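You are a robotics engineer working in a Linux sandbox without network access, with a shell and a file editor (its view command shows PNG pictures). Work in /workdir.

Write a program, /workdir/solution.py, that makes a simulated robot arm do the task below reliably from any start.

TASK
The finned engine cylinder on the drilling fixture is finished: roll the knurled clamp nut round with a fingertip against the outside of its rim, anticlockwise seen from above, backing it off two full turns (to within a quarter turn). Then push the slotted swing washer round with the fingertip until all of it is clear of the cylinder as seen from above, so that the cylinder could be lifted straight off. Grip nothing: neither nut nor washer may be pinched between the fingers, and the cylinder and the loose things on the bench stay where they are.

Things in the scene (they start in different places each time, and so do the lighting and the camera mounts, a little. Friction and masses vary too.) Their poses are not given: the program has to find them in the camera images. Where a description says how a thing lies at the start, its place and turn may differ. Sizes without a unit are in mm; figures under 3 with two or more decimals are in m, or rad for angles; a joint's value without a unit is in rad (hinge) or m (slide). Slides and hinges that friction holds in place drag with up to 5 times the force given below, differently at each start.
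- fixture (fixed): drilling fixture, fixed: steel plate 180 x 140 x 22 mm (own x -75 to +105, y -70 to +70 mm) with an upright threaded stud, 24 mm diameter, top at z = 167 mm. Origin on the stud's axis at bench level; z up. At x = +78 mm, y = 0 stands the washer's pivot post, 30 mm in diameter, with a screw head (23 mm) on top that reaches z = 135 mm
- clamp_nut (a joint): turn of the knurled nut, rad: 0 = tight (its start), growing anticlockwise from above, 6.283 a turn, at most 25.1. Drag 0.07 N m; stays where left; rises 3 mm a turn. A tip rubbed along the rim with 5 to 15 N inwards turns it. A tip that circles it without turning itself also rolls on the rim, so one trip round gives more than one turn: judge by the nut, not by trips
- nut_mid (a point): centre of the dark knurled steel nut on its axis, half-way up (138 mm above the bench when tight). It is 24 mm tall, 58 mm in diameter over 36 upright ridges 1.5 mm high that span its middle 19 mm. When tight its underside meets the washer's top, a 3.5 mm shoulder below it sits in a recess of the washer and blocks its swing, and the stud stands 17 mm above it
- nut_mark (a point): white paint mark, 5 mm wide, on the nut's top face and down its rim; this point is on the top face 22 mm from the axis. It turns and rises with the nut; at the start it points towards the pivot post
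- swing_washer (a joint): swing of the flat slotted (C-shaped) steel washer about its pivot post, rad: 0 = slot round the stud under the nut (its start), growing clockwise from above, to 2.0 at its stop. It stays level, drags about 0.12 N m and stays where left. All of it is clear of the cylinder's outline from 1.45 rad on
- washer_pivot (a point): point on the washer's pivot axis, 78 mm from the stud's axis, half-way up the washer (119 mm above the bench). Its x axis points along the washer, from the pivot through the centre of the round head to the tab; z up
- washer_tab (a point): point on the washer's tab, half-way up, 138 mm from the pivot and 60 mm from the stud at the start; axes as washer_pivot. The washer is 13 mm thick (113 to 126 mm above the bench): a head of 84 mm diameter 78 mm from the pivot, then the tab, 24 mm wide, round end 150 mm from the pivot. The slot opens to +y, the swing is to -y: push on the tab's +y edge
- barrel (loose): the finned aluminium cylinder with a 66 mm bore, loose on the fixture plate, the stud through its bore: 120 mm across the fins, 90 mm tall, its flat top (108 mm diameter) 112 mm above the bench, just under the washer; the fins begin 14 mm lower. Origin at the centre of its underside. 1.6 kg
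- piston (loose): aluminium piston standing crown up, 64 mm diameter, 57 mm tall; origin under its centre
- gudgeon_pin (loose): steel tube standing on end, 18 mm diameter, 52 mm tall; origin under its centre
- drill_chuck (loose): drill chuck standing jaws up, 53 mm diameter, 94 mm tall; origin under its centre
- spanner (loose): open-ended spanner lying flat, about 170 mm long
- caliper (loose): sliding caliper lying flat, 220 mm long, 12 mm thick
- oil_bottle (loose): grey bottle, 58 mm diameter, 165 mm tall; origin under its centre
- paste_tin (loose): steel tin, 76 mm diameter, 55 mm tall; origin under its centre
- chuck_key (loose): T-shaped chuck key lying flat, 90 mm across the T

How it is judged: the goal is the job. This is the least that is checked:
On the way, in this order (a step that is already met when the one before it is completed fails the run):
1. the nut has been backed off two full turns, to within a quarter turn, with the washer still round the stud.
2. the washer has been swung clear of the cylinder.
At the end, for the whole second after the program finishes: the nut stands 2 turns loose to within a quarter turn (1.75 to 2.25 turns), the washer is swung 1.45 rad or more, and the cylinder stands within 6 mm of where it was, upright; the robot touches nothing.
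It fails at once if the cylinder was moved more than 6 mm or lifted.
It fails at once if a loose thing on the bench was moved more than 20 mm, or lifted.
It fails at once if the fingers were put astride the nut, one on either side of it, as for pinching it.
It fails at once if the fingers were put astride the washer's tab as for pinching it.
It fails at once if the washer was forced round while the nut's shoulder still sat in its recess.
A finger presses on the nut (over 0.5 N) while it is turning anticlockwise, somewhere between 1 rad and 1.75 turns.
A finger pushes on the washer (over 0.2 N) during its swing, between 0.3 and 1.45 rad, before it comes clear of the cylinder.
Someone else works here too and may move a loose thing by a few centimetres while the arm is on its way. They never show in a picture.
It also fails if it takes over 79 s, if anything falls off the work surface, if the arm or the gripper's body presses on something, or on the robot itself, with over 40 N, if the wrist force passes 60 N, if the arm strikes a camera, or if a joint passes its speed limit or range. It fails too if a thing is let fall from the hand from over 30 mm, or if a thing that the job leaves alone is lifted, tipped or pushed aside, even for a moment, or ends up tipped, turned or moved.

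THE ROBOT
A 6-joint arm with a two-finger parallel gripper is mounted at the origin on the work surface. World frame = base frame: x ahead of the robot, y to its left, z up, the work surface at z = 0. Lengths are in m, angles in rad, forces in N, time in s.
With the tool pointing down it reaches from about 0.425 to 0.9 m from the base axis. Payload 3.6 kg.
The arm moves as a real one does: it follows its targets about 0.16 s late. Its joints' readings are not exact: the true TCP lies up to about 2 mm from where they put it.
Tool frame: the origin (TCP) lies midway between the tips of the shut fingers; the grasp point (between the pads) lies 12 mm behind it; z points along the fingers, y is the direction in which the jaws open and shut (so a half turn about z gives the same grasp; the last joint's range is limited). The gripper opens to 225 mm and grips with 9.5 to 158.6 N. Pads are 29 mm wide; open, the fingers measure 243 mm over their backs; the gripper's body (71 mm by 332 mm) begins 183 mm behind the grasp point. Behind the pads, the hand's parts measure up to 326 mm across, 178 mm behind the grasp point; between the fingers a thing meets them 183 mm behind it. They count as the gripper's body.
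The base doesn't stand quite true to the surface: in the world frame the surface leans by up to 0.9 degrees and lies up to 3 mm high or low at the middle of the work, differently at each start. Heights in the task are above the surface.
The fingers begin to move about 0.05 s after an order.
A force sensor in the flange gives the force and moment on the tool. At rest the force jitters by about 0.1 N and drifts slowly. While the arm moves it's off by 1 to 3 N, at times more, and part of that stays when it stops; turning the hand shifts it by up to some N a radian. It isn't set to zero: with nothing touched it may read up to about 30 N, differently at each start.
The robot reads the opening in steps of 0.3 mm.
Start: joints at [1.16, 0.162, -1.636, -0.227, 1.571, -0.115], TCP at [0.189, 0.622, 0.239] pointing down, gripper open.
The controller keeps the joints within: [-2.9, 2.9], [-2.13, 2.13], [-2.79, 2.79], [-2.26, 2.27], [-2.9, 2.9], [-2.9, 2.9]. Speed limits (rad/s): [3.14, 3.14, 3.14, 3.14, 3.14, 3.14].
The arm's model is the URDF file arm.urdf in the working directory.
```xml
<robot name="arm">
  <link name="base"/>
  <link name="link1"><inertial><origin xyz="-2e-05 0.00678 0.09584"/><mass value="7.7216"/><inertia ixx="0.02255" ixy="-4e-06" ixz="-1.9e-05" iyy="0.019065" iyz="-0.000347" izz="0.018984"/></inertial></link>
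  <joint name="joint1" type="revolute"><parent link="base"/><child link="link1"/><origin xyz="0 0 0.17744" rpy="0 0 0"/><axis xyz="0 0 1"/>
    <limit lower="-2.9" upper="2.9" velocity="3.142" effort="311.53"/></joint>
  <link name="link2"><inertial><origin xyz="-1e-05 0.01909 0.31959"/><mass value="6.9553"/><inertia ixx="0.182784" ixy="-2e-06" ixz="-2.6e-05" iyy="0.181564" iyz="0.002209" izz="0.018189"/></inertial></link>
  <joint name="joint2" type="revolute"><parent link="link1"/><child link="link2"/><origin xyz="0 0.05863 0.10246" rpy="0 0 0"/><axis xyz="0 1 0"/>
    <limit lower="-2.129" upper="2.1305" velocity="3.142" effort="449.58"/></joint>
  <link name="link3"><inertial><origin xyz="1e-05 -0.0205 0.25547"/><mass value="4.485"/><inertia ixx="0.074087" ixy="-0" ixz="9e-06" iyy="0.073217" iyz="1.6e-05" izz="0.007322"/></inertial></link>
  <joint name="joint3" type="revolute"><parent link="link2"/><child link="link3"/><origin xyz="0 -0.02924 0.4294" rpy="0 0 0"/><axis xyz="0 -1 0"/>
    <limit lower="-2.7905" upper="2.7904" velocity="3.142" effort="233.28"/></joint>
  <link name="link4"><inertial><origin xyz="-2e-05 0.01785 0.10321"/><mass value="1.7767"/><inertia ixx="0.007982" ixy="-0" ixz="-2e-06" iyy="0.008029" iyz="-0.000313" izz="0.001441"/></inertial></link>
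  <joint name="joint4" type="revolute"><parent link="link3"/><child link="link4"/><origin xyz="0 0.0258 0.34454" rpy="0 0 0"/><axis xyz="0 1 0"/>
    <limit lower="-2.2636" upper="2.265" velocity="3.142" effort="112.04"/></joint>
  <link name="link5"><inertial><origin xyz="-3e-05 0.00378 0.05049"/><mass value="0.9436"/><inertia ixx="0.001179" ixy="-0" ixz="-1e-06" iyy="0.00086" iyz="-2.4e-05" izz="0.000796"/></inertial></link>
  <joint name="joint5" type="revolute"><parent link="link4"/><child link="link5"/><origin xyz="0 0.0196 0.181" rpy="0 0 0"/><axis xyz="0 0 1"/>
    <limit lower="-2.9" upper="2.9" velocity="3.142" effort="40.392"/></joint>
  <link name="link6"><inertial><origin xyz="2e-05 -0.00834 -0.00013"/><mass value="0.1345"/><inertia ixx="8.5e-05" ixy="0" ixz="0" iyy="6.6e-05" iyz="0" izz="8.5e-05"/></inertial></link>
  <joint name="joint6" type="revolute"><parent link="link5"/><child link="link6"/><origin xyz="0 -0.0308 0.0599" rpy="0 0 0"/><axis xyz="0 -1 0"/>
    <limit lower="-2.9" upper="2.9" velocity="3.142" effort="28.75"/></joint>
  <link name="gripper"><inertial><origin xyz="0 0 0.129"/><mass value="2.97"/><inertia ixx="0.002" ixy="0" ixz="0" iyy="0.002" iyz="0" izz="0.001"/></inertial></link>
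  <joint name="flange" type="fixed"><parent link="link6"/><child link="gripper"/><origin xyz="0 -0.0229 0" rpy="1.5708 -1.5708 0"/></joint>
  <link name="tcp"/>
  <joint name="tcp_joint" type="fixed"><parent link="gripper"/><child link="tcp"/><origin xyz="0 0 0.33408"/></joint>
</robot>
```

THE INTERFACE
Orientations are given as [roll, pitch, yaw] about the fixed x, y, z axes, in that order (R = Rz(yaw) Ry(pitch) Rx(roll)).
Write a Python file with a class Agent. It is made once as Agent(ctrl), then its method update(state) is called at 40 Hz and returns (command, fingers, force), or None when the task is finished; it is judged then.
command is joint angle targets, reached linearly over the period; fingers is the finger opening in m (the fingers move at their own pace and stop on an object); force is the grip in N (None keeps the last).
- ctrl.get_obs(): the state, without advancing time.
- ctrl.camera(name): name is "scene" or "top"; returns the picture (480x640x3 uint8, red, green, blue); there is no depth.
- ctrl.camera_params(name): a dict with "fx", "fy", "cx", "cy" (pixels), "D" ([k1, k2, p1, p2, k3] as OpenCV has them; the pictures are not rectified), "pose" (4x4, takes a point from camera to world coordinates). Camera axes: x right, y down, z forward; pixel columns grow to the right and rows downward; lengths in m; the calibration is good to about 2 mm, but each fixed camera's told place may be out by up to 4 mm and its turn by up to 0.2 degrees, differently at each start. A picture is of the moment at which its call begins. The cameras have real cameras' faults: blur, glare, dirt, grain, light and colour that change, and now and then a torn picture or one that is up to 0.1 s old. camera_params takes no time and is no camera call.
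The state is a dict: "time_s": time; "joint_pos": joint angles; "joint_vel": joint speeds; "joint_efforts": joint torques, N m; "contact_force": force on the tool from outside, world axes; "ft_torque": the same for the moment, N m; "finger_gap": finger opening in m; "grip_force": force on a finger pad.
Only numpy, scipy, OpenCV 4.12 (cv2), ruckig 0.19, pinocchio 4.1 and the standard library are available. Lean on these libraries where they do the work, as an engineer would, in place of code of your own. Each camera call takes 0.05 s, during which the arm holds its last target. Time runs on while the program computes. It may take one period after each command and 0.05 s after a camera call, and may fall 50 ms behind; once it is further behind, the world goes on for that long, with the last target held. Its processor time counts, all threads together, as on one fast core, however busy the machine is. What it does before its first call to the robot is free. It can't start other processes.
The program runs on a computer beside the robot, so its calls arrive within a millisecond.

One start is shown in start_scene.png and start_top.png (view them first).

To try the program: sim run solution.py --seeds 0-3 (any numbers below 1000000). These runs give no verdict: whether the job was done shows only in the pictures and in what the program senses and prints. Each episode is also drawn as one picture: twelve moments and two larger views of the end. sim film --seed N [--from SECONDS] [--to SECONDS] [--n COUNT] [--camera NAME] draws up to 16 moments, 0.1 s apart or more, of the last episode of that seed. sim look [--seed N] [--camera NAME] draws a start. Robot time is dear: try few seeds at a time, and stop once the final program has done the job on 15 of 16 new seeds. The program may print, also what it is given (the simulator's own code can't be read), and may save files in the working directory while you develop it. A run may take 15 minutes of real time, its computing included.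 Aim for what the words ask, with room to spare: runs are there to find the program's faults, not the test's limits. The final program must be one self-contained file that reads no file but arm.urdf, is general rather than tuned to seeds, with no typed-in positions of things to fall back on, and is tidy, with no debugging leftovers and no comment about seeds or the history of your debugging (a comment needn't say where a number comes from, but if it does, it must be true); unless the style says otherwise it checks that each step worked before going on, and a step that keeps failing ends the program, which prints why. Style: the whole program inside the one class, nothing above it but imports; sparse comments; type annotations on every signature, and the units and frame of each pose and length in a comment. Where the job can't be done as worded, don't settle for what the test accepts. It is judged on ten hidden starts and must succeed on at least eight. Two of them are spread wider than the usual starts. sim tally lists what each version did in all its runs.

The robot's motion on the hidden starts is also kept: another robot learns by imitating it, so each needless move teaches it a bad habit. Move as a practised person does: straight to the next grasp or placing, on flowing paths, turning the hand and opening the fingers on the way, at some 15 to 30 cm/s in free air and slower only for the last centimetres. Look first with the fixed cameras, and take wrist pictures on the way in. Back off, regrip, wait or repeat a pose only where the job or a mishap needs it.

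View /workdir/start_scene.png

View /workdir/start_top.png

```bash
cd /workdir; ls -la; sim --help; cat arm.urdf | head -50; nproc; python3 -c "import matplotlib; print(matplotlib.__version__)"
```

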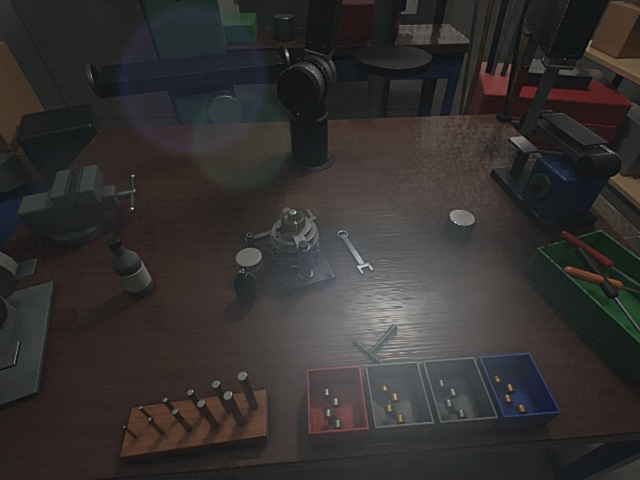

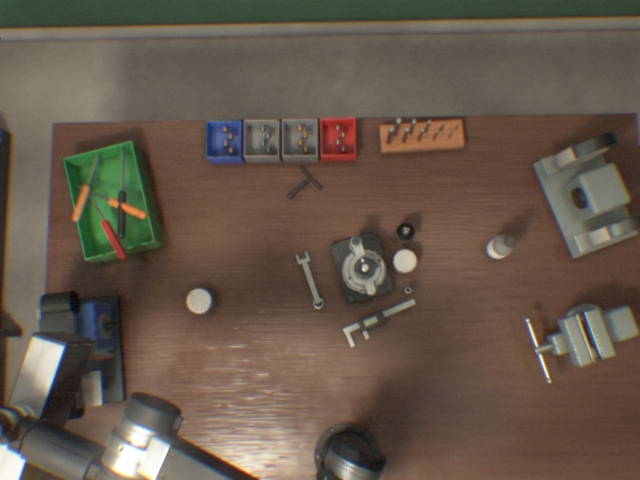

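```text
total 796
drwxr-xr-x  3 agent agent   4096 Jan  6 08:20 .
drwxr-xr-x 23 root  root    4096 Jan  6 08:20 ..
-rw-r--r--  1 agent agent   3061 Jan  1  1970 arm.urdf
drwxr-xr-x  2 agent agent   4096 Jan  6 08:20 pics
-rw-r--r--  1 agent agent 399188 Jan  1  1970 start_scene.png
-rw-r--r--  1 agent agent 396181 Jan  1  1970 start_top.png
usage: sim [-h] {run,look,film,tally} ...

positional arguments:
  {run,look,film,tally}

options:
  -h, --help            show this help message and exit
<robot name="arm">
  <link name="base"/>
  <link name="link1"><inertial><origin xyz="-2e-05 0.00678 0.09584"/><mass value="7.7216"/><inertia ixx="0.02255" ixy="-4e-06" ixz="-1.9e-05" iyy="0.019065" iyz="-0.000347" izz="0.018984"/></inertial></link>
  <joint name="joint1" type="revolute"><parent link="base"/><child link="link1"/><origin xyz="0 0 0.17744" rpy="0 0 0"/><axis xyz="0 0 1"/>
    <limit lower="-2.9" upper="2.9" velocity="3.142" effort="311.53"/></joint>
  <link name="link2"><inertial><origin xyz="-1e-05 0.01909 0.31959"/><mass value="6.9553"/><inertia ixx="0.182784" ixy="-2e-06" ixz="-2.6e-05" iyy="0.181564" iyz="0.002209" izz="0.018189"/></inertial></link>
  <joint name="joint2" type="revolute"><parent link="link1"/><child link="link2"/><origin xyz="0 0.05863 0.10246" rpy="0 0 0"/><axis xyz="0 1 0"/>
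    <limit lower="-2.129" upper="2.1305" velocity="3.142" effort="449.58"/></joint>
  <link name="link3"><inertial><origin xyz="1e-05 -0.0205 0.25547"/><mass value="4.485"/><inertia ixx="0.074087" ixy="-0" ixz="9e-06" iyy="0.073217" iyz="1.6e-05" izz="0.007322"/></inertial></link>
  <joint name="joint3" type="revolute"><parent link="link2"/><child link="link3"/><origin xyz="0 -0.02924 0.4294" rpy="0 0 0"/><axis xyz="0 -1 0"/>
    <limit lower="-2.7905" upper="2.7904" velocity="3.142" effort="233.28"/></joint>
  <link name="link4"><inertial><origin xyz="-2e-05 0.01785 0.10321"/><mass value="1.7767"/><inertia ixx="0.007982" ixy="-0" ixz="-2e-06" iyy="0.008029" iyz="-0.000313" izz="0.001441"/></inertial></link>
  <joint name="joint4" type="revolute"><parent link="link3"/><child link="link4"/><origin xyz="0 0.0258 0.34454" rpy="0 0 0"/><axis xyz="0 1 0"/>
    <limit lower="-2.2636" upper="2.265" velocity="3.142" effort="112.04"/></joint>
  <link name="link5"><inertial><origin xyz="-3e-05 0.00378 0.05049"/><mass value="0.9436"/><inertia ixx="0.001179" ixy="-0" ixz="-1e-06" iyy="0.00086" iyz="-2.4e-05" izz="0.000796"/></inertial></link>
  <joint name="joint5" type="revolute"><parent link="link4"/><child link="link5"/><origin xyz="0 0.0196 0.181" rpy="0 0 0"/><axis xyz="0 0 1"/>
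    <limit lower="-2.9" upper="2.9" velocity="3.142" effort="40.392"/></joint>
  <link name="link6"><inertial><origin xyz="2e-05 -0.00834 -0.00013"/><mass value="0.1345"/><inertia ixx="8.5e-05" ixy="0" ixz="0" iyy="6.6e-05" iyz="0" izz="8.5e-05"/></inertial></link>
  <joint name="joint6" type="revolute"><parent link="link5"/><child link="link6"/><origin xyz="0 -0.0308 0.0599" rpy="0 0 0"/><axis xyz="0 -1 0"/>
    <limit lower="-2.9" upper="2.9" velocity="3.142" effort="28.75"/></joint>
  <link name="gripper"><inertial><origin xyz="0 0 0.129"/><mass value="2.97"/><inertia ixx="0.002" ixy="0" ixz="0" iyy="0.002" iyz="0" izz="0.001"/></inertial></link>
  <joint name="flange" type="fixed"><parent link="link6"/><child link="gripper"/><origin xyz="0 -0.0229 0" rpy="1.5708 -1.5708 0"/></joint>
  <link name="tcp"/>
  <joint name="tcp_joint" type="fixed"><parent link="gripper"/><child link="tcp"/><origin xyz="0 0 0.33408"/></joint>
</robot>4
Traceback (most recent call last):
  File "<string>", line 1, in <module>
    import matplotlib; print(matplotlib.__version__)
    ^^^^^^^^^^^^^^^^^
ModuleNotFoundError: No module named 'matplotlib'
```

```bash
cd /workdir; for c in run look film tally; do sim $c --help; done; ls pics; python3 -c "
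import cv2,numpy as np
a=cv2.imread('start_scene.png')[190:310,235:355];b=cv2.imread('start_top.png')[210:330,305:425]
a=np.clip(a*1.8,0,255).astype('uint8')
cv2.imwrite('z.png',cv2.resize(np.hstack([a,b]),None,fx=6,fy=6,interpolation=cv2.INTER_CUBIC))"
```

View /workdir/z.png

```text
usage: sim run [-h] [--seeds SEEDS] [--film] program

positional arguments:
  program

options:
  -h, --help     show this help message and exit
  --seeds SEEDS
  --film
usage: sim look [-h] [--seed SEED] [--camera CAMERA]

options:
  -h, --help       show this help message and exit
  --seed SEED
  --camera CAMERA
usage: sim film [-h] [--seed SEED] [--from START] [--to STOP] [--n N]
                [--camera CAMERA]

options:
  -h, --help       show this help message and exit
  --seed SEED
  --from START
  --to STOP
  --n N
  --camera CAMERA
usage: sim tally [-h] [program]

positional arguments:
  program

options:
  -h, --help  show this help message and exit
```

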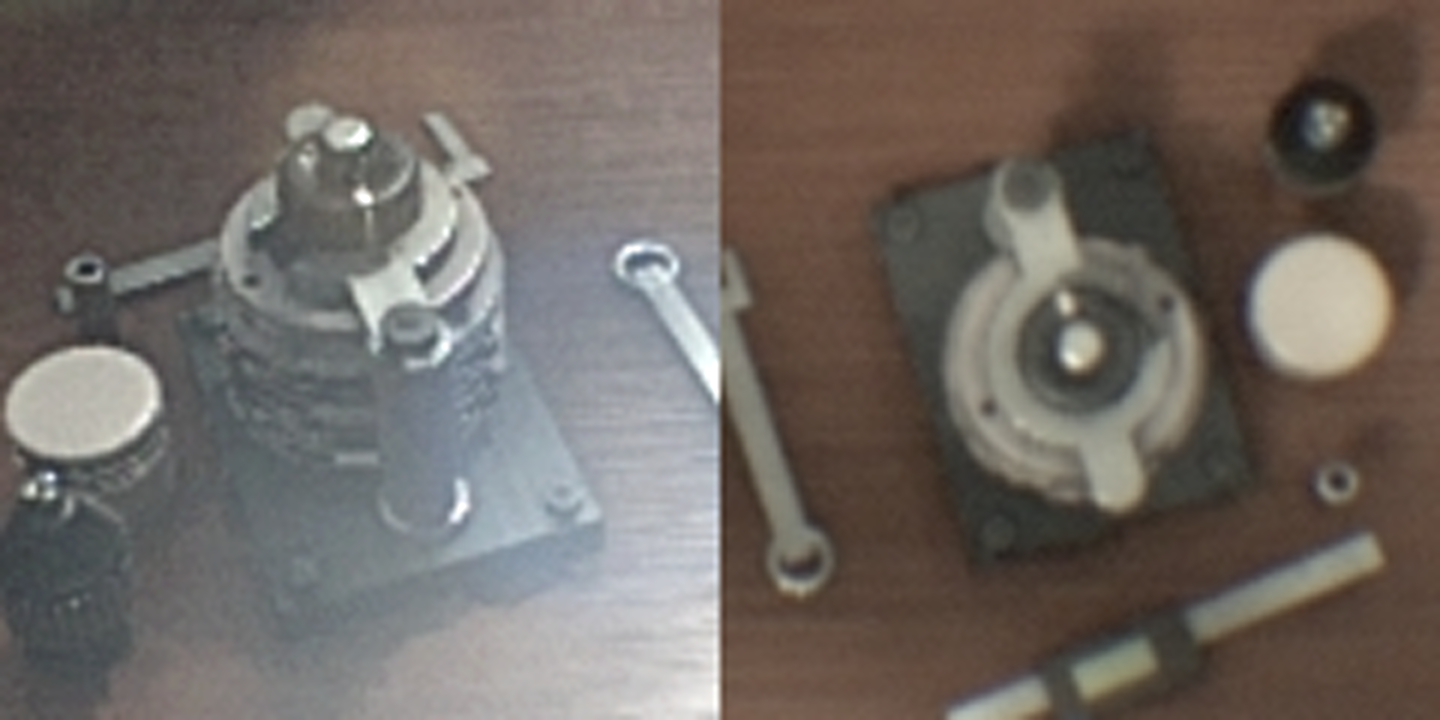

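```bash
cd /workdir; mkdir -p data; cat > grab.py <<'E'
import numpy as np, pickle, time, os
class Agent:
    def __init__(s, ctrl):
        s.c=ctrl
        d={}
        for n in('top','scene'):
            d[n]=[ctrl.camera(n) for _ in range(4)]
            d[n+'_p']=ctrl.camera_params(n)
        d['obs']=ctrl.get_obs()
        k=len([f for f in os.listdir('data') if f.startswith('g')])
        name='data/g%d.pkl'%time.time_ns()
        pickle.dump(d,open(name,'wb'))
        print(name,d['top_p'],d['scene_p'],d['obs'])
    def update(s,st): return None
E
time sim run grab.py --seeds 0-11 2>&1 | cut -c1-400 | head -80; ls data pics
```

```text
seed 0: ran (1.7 s)
  peaks (forces smoothed over 0.04 s; joint_speed as a share of its limit): {'wrist_N': 0.29, 'joint_speed': 0.0}
  printed:
    data/g1799223690208499501.pkl {'fx': 605.0666666666666, 'fy': 605.0666666666666, 'cx': 336.3, 'cy': 253.76666666666665, 'D': array([-0.0024,  0.    ,  0.    ,  0.    ,  0.    ]), 'pose': array([[-0.00591184, -0.9919705 ,  0.1263312 ,  0.34173115],
           [-0.99995549,  0.00679322,  0.006547  , -0.00891711],
           [-0.00735263, -0.12628687, -0.99196651,  1.71683975],
           [ 0.        ,  0.        ,  0.        ,  1.        ]])} {'fx': 348.29333333333335, 'fy': 348.29333333333335, 'cx': 329.14000000000004, 'cy': 239.02666666666667, 'D': array([0., 0., 0., 0., 0.]), 'pose': array([[ 0.0658781 ,  0.71111043, -0.69998717,  1.1188626 ],
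           [ 0.99774417, -0.03786919,  0.05543004, -0.03033476],
           [ 0.01290894, -0.70205974, -0.71200104,  0.69974695],
           [ 0.        ,  0.        ,  0.        ,  1.        ]])} {'time_s': 0.4, 'joint_pos': array([ 1.15968622,  0.16184636, -1.63630619, -0.22641887,  1.57076506,
           -0.11528317]), 'joint_vel': array([-1.97488530e-03,  6.78843382e-04,  2.73017823e-05,  4.37158184e-04,
            1.70035125e-03, -5.32325902e-04]), 'joint_efforts': array([-1.21269430e-01, -6.36669382e+01,  4.79754788e+01, -1.10192005e+01,
            1.73227546e-02, -1.11080282e-03]), 'contact_force': array([  9.63870814,  18.29895814, -30.2631982 ]), 'ft_torque': array([ 0.46199107, -0.58180094, -0.20160906]), 'grip_force': 0.0, 'finger_gap': 0.22492800000000002}
seed 1: ran (1.7 s)
  peaks (forces smoothed over 0.04 s; joint_speed as a share of its limit): {'wrist_N': 0.27, 'joint_speed': 0.0}
  printed:
    data/g1799223690072385739.pkl {'fx': 605.0666666666666, 'fy': 605.0666666666666, 'cx': 336.3, 'cy': 253.76666666666665, 'D': array([-0.0024,  0.    ,  0.    ,  0.    ,  0.    ]), 'pose': array([[-2.01305298e-02, -9.92541161e-01,  1.20236454e-01,
             3.47849327e-01],
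           [-9.99794736e-01,  2.02599092e-02, -1.46410671e-04,
             1.66637542e-02],
           [-2.29066102e-03, -1.20214721e-01, -9.92745271e-01,
             1.73926996e+00],
           [ 0.00000000e+00,  0.00000000e+00,  0.00000000e+00,
             1.00000000e+00]])} {'fx': 348.29333333333335, 'fy': 348.29333333333335, 'cx': 329.14000000000004, 'cy': 239.02666666666667, 'D': array([0., 0., 0., 0., 0.]), 'pose': array([[ 0.11725453,  0.67563539, -0.72785177,  1.12876289],
           [ 0.99309135, -0.07639266,  0.08907153, -0.04594939],
           [ 0.00457734, -0.73326734, -0.67992504,  0.65374983],
           [ 0.        ,  0.        ,  0.        ,  1.        ]])} {'time_s': 0.4, 'joint_pos': array([ 1.15972604,  0.16184788, -1.63630145, -0.22643023,  1.57082207,
           -0.11528687]), 'joint_vel': array([-8.58392785e-06, -9.35736297e-04, -2.65948335e-04, -1.16049750e-03,
            9.20061878e-04,  4.35797647e-04]), 'joint_efforts': array([-6.46690107e-01, -5.07161485e+01,  4.80568318e+01, -1.10822581e+01,
           -2.80419798e-02, -1.19422076e-03]), 'contact_force': array([  2.76069024, -17.47633986,  -7.7124536 ]), 'ft_torque': array([-0.19746395,  0.0595143 , -0.1999165 ]), 'grip_force': 0.0, 'finger_gap': 0.22492800000000002}
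seed 2: ran (1.7 s)
  peaks (forces smoothed over 0.04 s; joint_speed as a share of its limit): {'wrist_N': 0.3, 'joint_speed': 0.0}
  printed:
    data/g1799223690006564133.pkl {'fx': 605.0666666666666, 'fy': 605.0666666666666, 'cx': 336.3, 'cy': 253.76666666666665, 'D': array([-0.0024,  0.    ,  0.    ,  0.    ,  0.    ]), 'pose': array([[ 0.01481713, -0.9910765 ,  0.13246817,  0.33133671],
           [-0.99984455, -0.01595206, -0.00751038,  0.01504242],
           [ 0.0095565 , -0.13233629, -0.99115881,  1.73893201],
           [ 0.        ,  0.        ,  0.        ,  1.        ]])} {'fx': 348.29333333333335, 'fy': 348.29333333333335, 'cx': 329.14000000000004, 'cy': 239.02666666666667, 'D': array([0., 0., 0., 0., 0.]), 'pose': array([[ 0.05335182,  0.70498833, -0.70720933,  1.1368129 ],
           [ 0.99855452, -0.04228633,  0.03317735, -0.02708026],
           [-0.00651565, -0.70795715, -0.70622533,  0.68590924],
           [ 0.        ,  0.        ,  0.        ,  1.        ]])} {'time_s': 0.4, 'joint_pos': array([ 1.15972852,  0.16185518, -1.63628399, -0.22639723,  1.57077757,
           -0.11529234]), 'joint_vel': array([ 1.27297974e-04, -9.10476279e-05,  1.36722372e-03, -9.20886256e-04,
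           -8.37441293e-04, -6.96702655e-04]), 'joint_efforts': array([-2.34833051e-03, -6.38457452e+01,  4.79360017e+01, -1.10089375e+01,
            2.88594430e-02,  9.15550760e-03]), 'contact_force': array([ -0.53035245,  -6.74261969, -26.01769752]), 'ft_torque': array([ 0.22040065,  0.36418732, -0.09963354]), 'grip_force': 0.0, 'finger_gap': 0.22492800000000002}
seed 3: ran (1.7 s)
  peaks (forces smoothed over 0.04 s; joint_speed as a share of its limit): {'wrist_N': 0.28, 'joint_speed': 0.0}
  printed:
    data/g1799223689890517510.pkl {'fx': 605.0666666666666, 'fy': 605.0666666666666, 'cx': 336.3, 'cy': 253.76666666666665, 'D': array([-0.0024,  0.    ,  0.    ,  0.    ,  0.    ]), 'pose': array([[ 0.02332524, -0.99211911,  0.12310808,  0.32329912],
           [-0.99968946, -0.0220665 ,  0.01157842,  0.00871427],
           [-0.0087706 , -0.12333991, -0.99232572,  1.73590541],
           [ 0.        ,  0.        ,  0.        ,  1.        ]])} {'fx': 348.29333333333335, 'fy': 348.29333333333335, 'cx': 329.14000000000004, 'cy': 239.02666666666667, 'D': array([0., 0., 0., 0., 0.]), 'pose': array([[ 7.26798662e-02,  7.13895055e-01, -6.96470737e-01,
             1.12693651e+00],
           [ 9.97355319e-01, -5.19718210e-02,  5.08064780e-02,
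            -3.88133497e-02],
           [ 7.36409800e-05, -6.98321402e-01, -7.15784335e-01,
             6.92701937e-01],
           [ 0.00000000e+00,  0.00000000e+00,  0.00000000e+00,
             1.00000000e+00]])} {'time_s': 0.4, 'joint_pos': array([ 1.15971951,  0.16183411, -1.63632657, -0.22642937,  1.57077116,
           -0.11533493]), 'joint_vel': array([-1.26617810e-04,  1.47004023e-05, -2.71499255e-04, -6.66318103e-04,
           -1.48851140e-04,  7.86787754e-04]), 'joint_efforts': array([ 7.13797921e-01, -5.15163626e+01,  4.06518878e+01, -1.10146602e+01,
            9.05210877e-02, -6.31131142e-04]), 'contact_force': array([ 8.48985438, -0.01197812,  1.40911548]), 'ft_torque': array([ 0.01538495, -0.11200436, -0.06572304]), 'grip_force': 0.0, 'finger_gap': 0.22492800000000002}
seed 4: ran (1.7 s)
  peaks (forces smoothed over 0.04 s; joint_speed as a share of its limit): {'wrist_N': 0.29, 'joint_speed': 0.0}
  printed:
    data/g1799223696458149998.pkl {'fx': 605.0666666666666, 'fy': 605.0666666666666, 'cx': 336.3, 'cy': 253.76666666666665, 'D': array([-0.0024,  0.    ,  0.    ,  0.    ,  0.    ]), 'pose': array([[ 0.01320958, -0.99199133,  0.12561335,  0.34226565],
           [-0.99989118, -0.01227943,  0.00817632,  0.00703564],
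           [-0.00656838, -0.12570769, -0.99204558,  1.7459661 ],
           [ 0.        ,  0.        ,  0.        ,  1.        ]])} {'fx': 348.29333333333335, 'fy': 348.29333333333335, 'cx': 329.14000000000004, 'cy': 239.02666666666667, 'D': array([0., 0., 0., 0., 0.]), 'pose': array([[ 0.07698445,  0.67462819, -0.73413228,  1.14101078],
           [ 0.99697953, -0.05966301,  0.04972071, -0.00833818],
           [-0.01025755, -0.73574258, -0.67718361,  0.68214516],
           [ 0.        ,  0.        ,  0.        ,  1.        ]])} {'time_s': 0.4, 'joint_pos': array([ 1.15972875,  0.16184404, -1.63630607, -0.22641754,  1.57082312,
           -0.1153028 ]), 'joint_vel': array([ 0.00019335,  0.0004943 ,  0.00071363, -0.00119981,  0.00073234,
           -0.00048128]), 'joint_efforts': array([-4.49897543e-01, -6.28489309e+01,  4.80481656e+01, -1.10758105e+01,
            6.93265163e-03, -3.65348385e-03]), 'contact_force': array([-21.6539002 ,  -2.07027387,  -6.15197161]), 'ft_torque': array([ 0.01005324,  0.68370101, -0.24468954]), 'grip_force': 0.0, 'finger_gap': 0.22492800000000002}
seed 5: ran (1.7 s)
  peaks (forces smoothed over 0.04 s; joint_speed as a share of its limit): {'wrist_N': 0.28, 'joint_speed': 0.0}
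  printed:
    data/g1799223696763299670.pkl {'fx': 605.0666666666666, 'fy': 605.0666666666666, 'cx': 336.3, 'cy': 253.76666666666665, 'D': array([-0.0024,  0.    ,  0.    ,  0.    ,  0.    ]), 'pose': array([[-1.47932666e-02, -9.92326525e-01,  1.22756777e-01,
             3.35647514e-01],
           [-9.99889526e-01,  1.48590436e-02, -3.79687044e-04,
             5.45781001e-03],
data:
g1799223689890517510.pkl
g1799223690006564133.pkl
g1799223690072385739.pkl
g1799223690208499501.pkl
g1799223696458149998.pkl
g1799223696743337181.pkl
g1799223696748001251.pkl
g1799223696763299670.pkl
g1799223702975540670.pkl
g1799223703186098057.pkl
g1799223703561439945.pkl
g1799223703766374312.pkl

pics:

real	0m20.957s
user	0m0.018s
sys	0m0.022s
```

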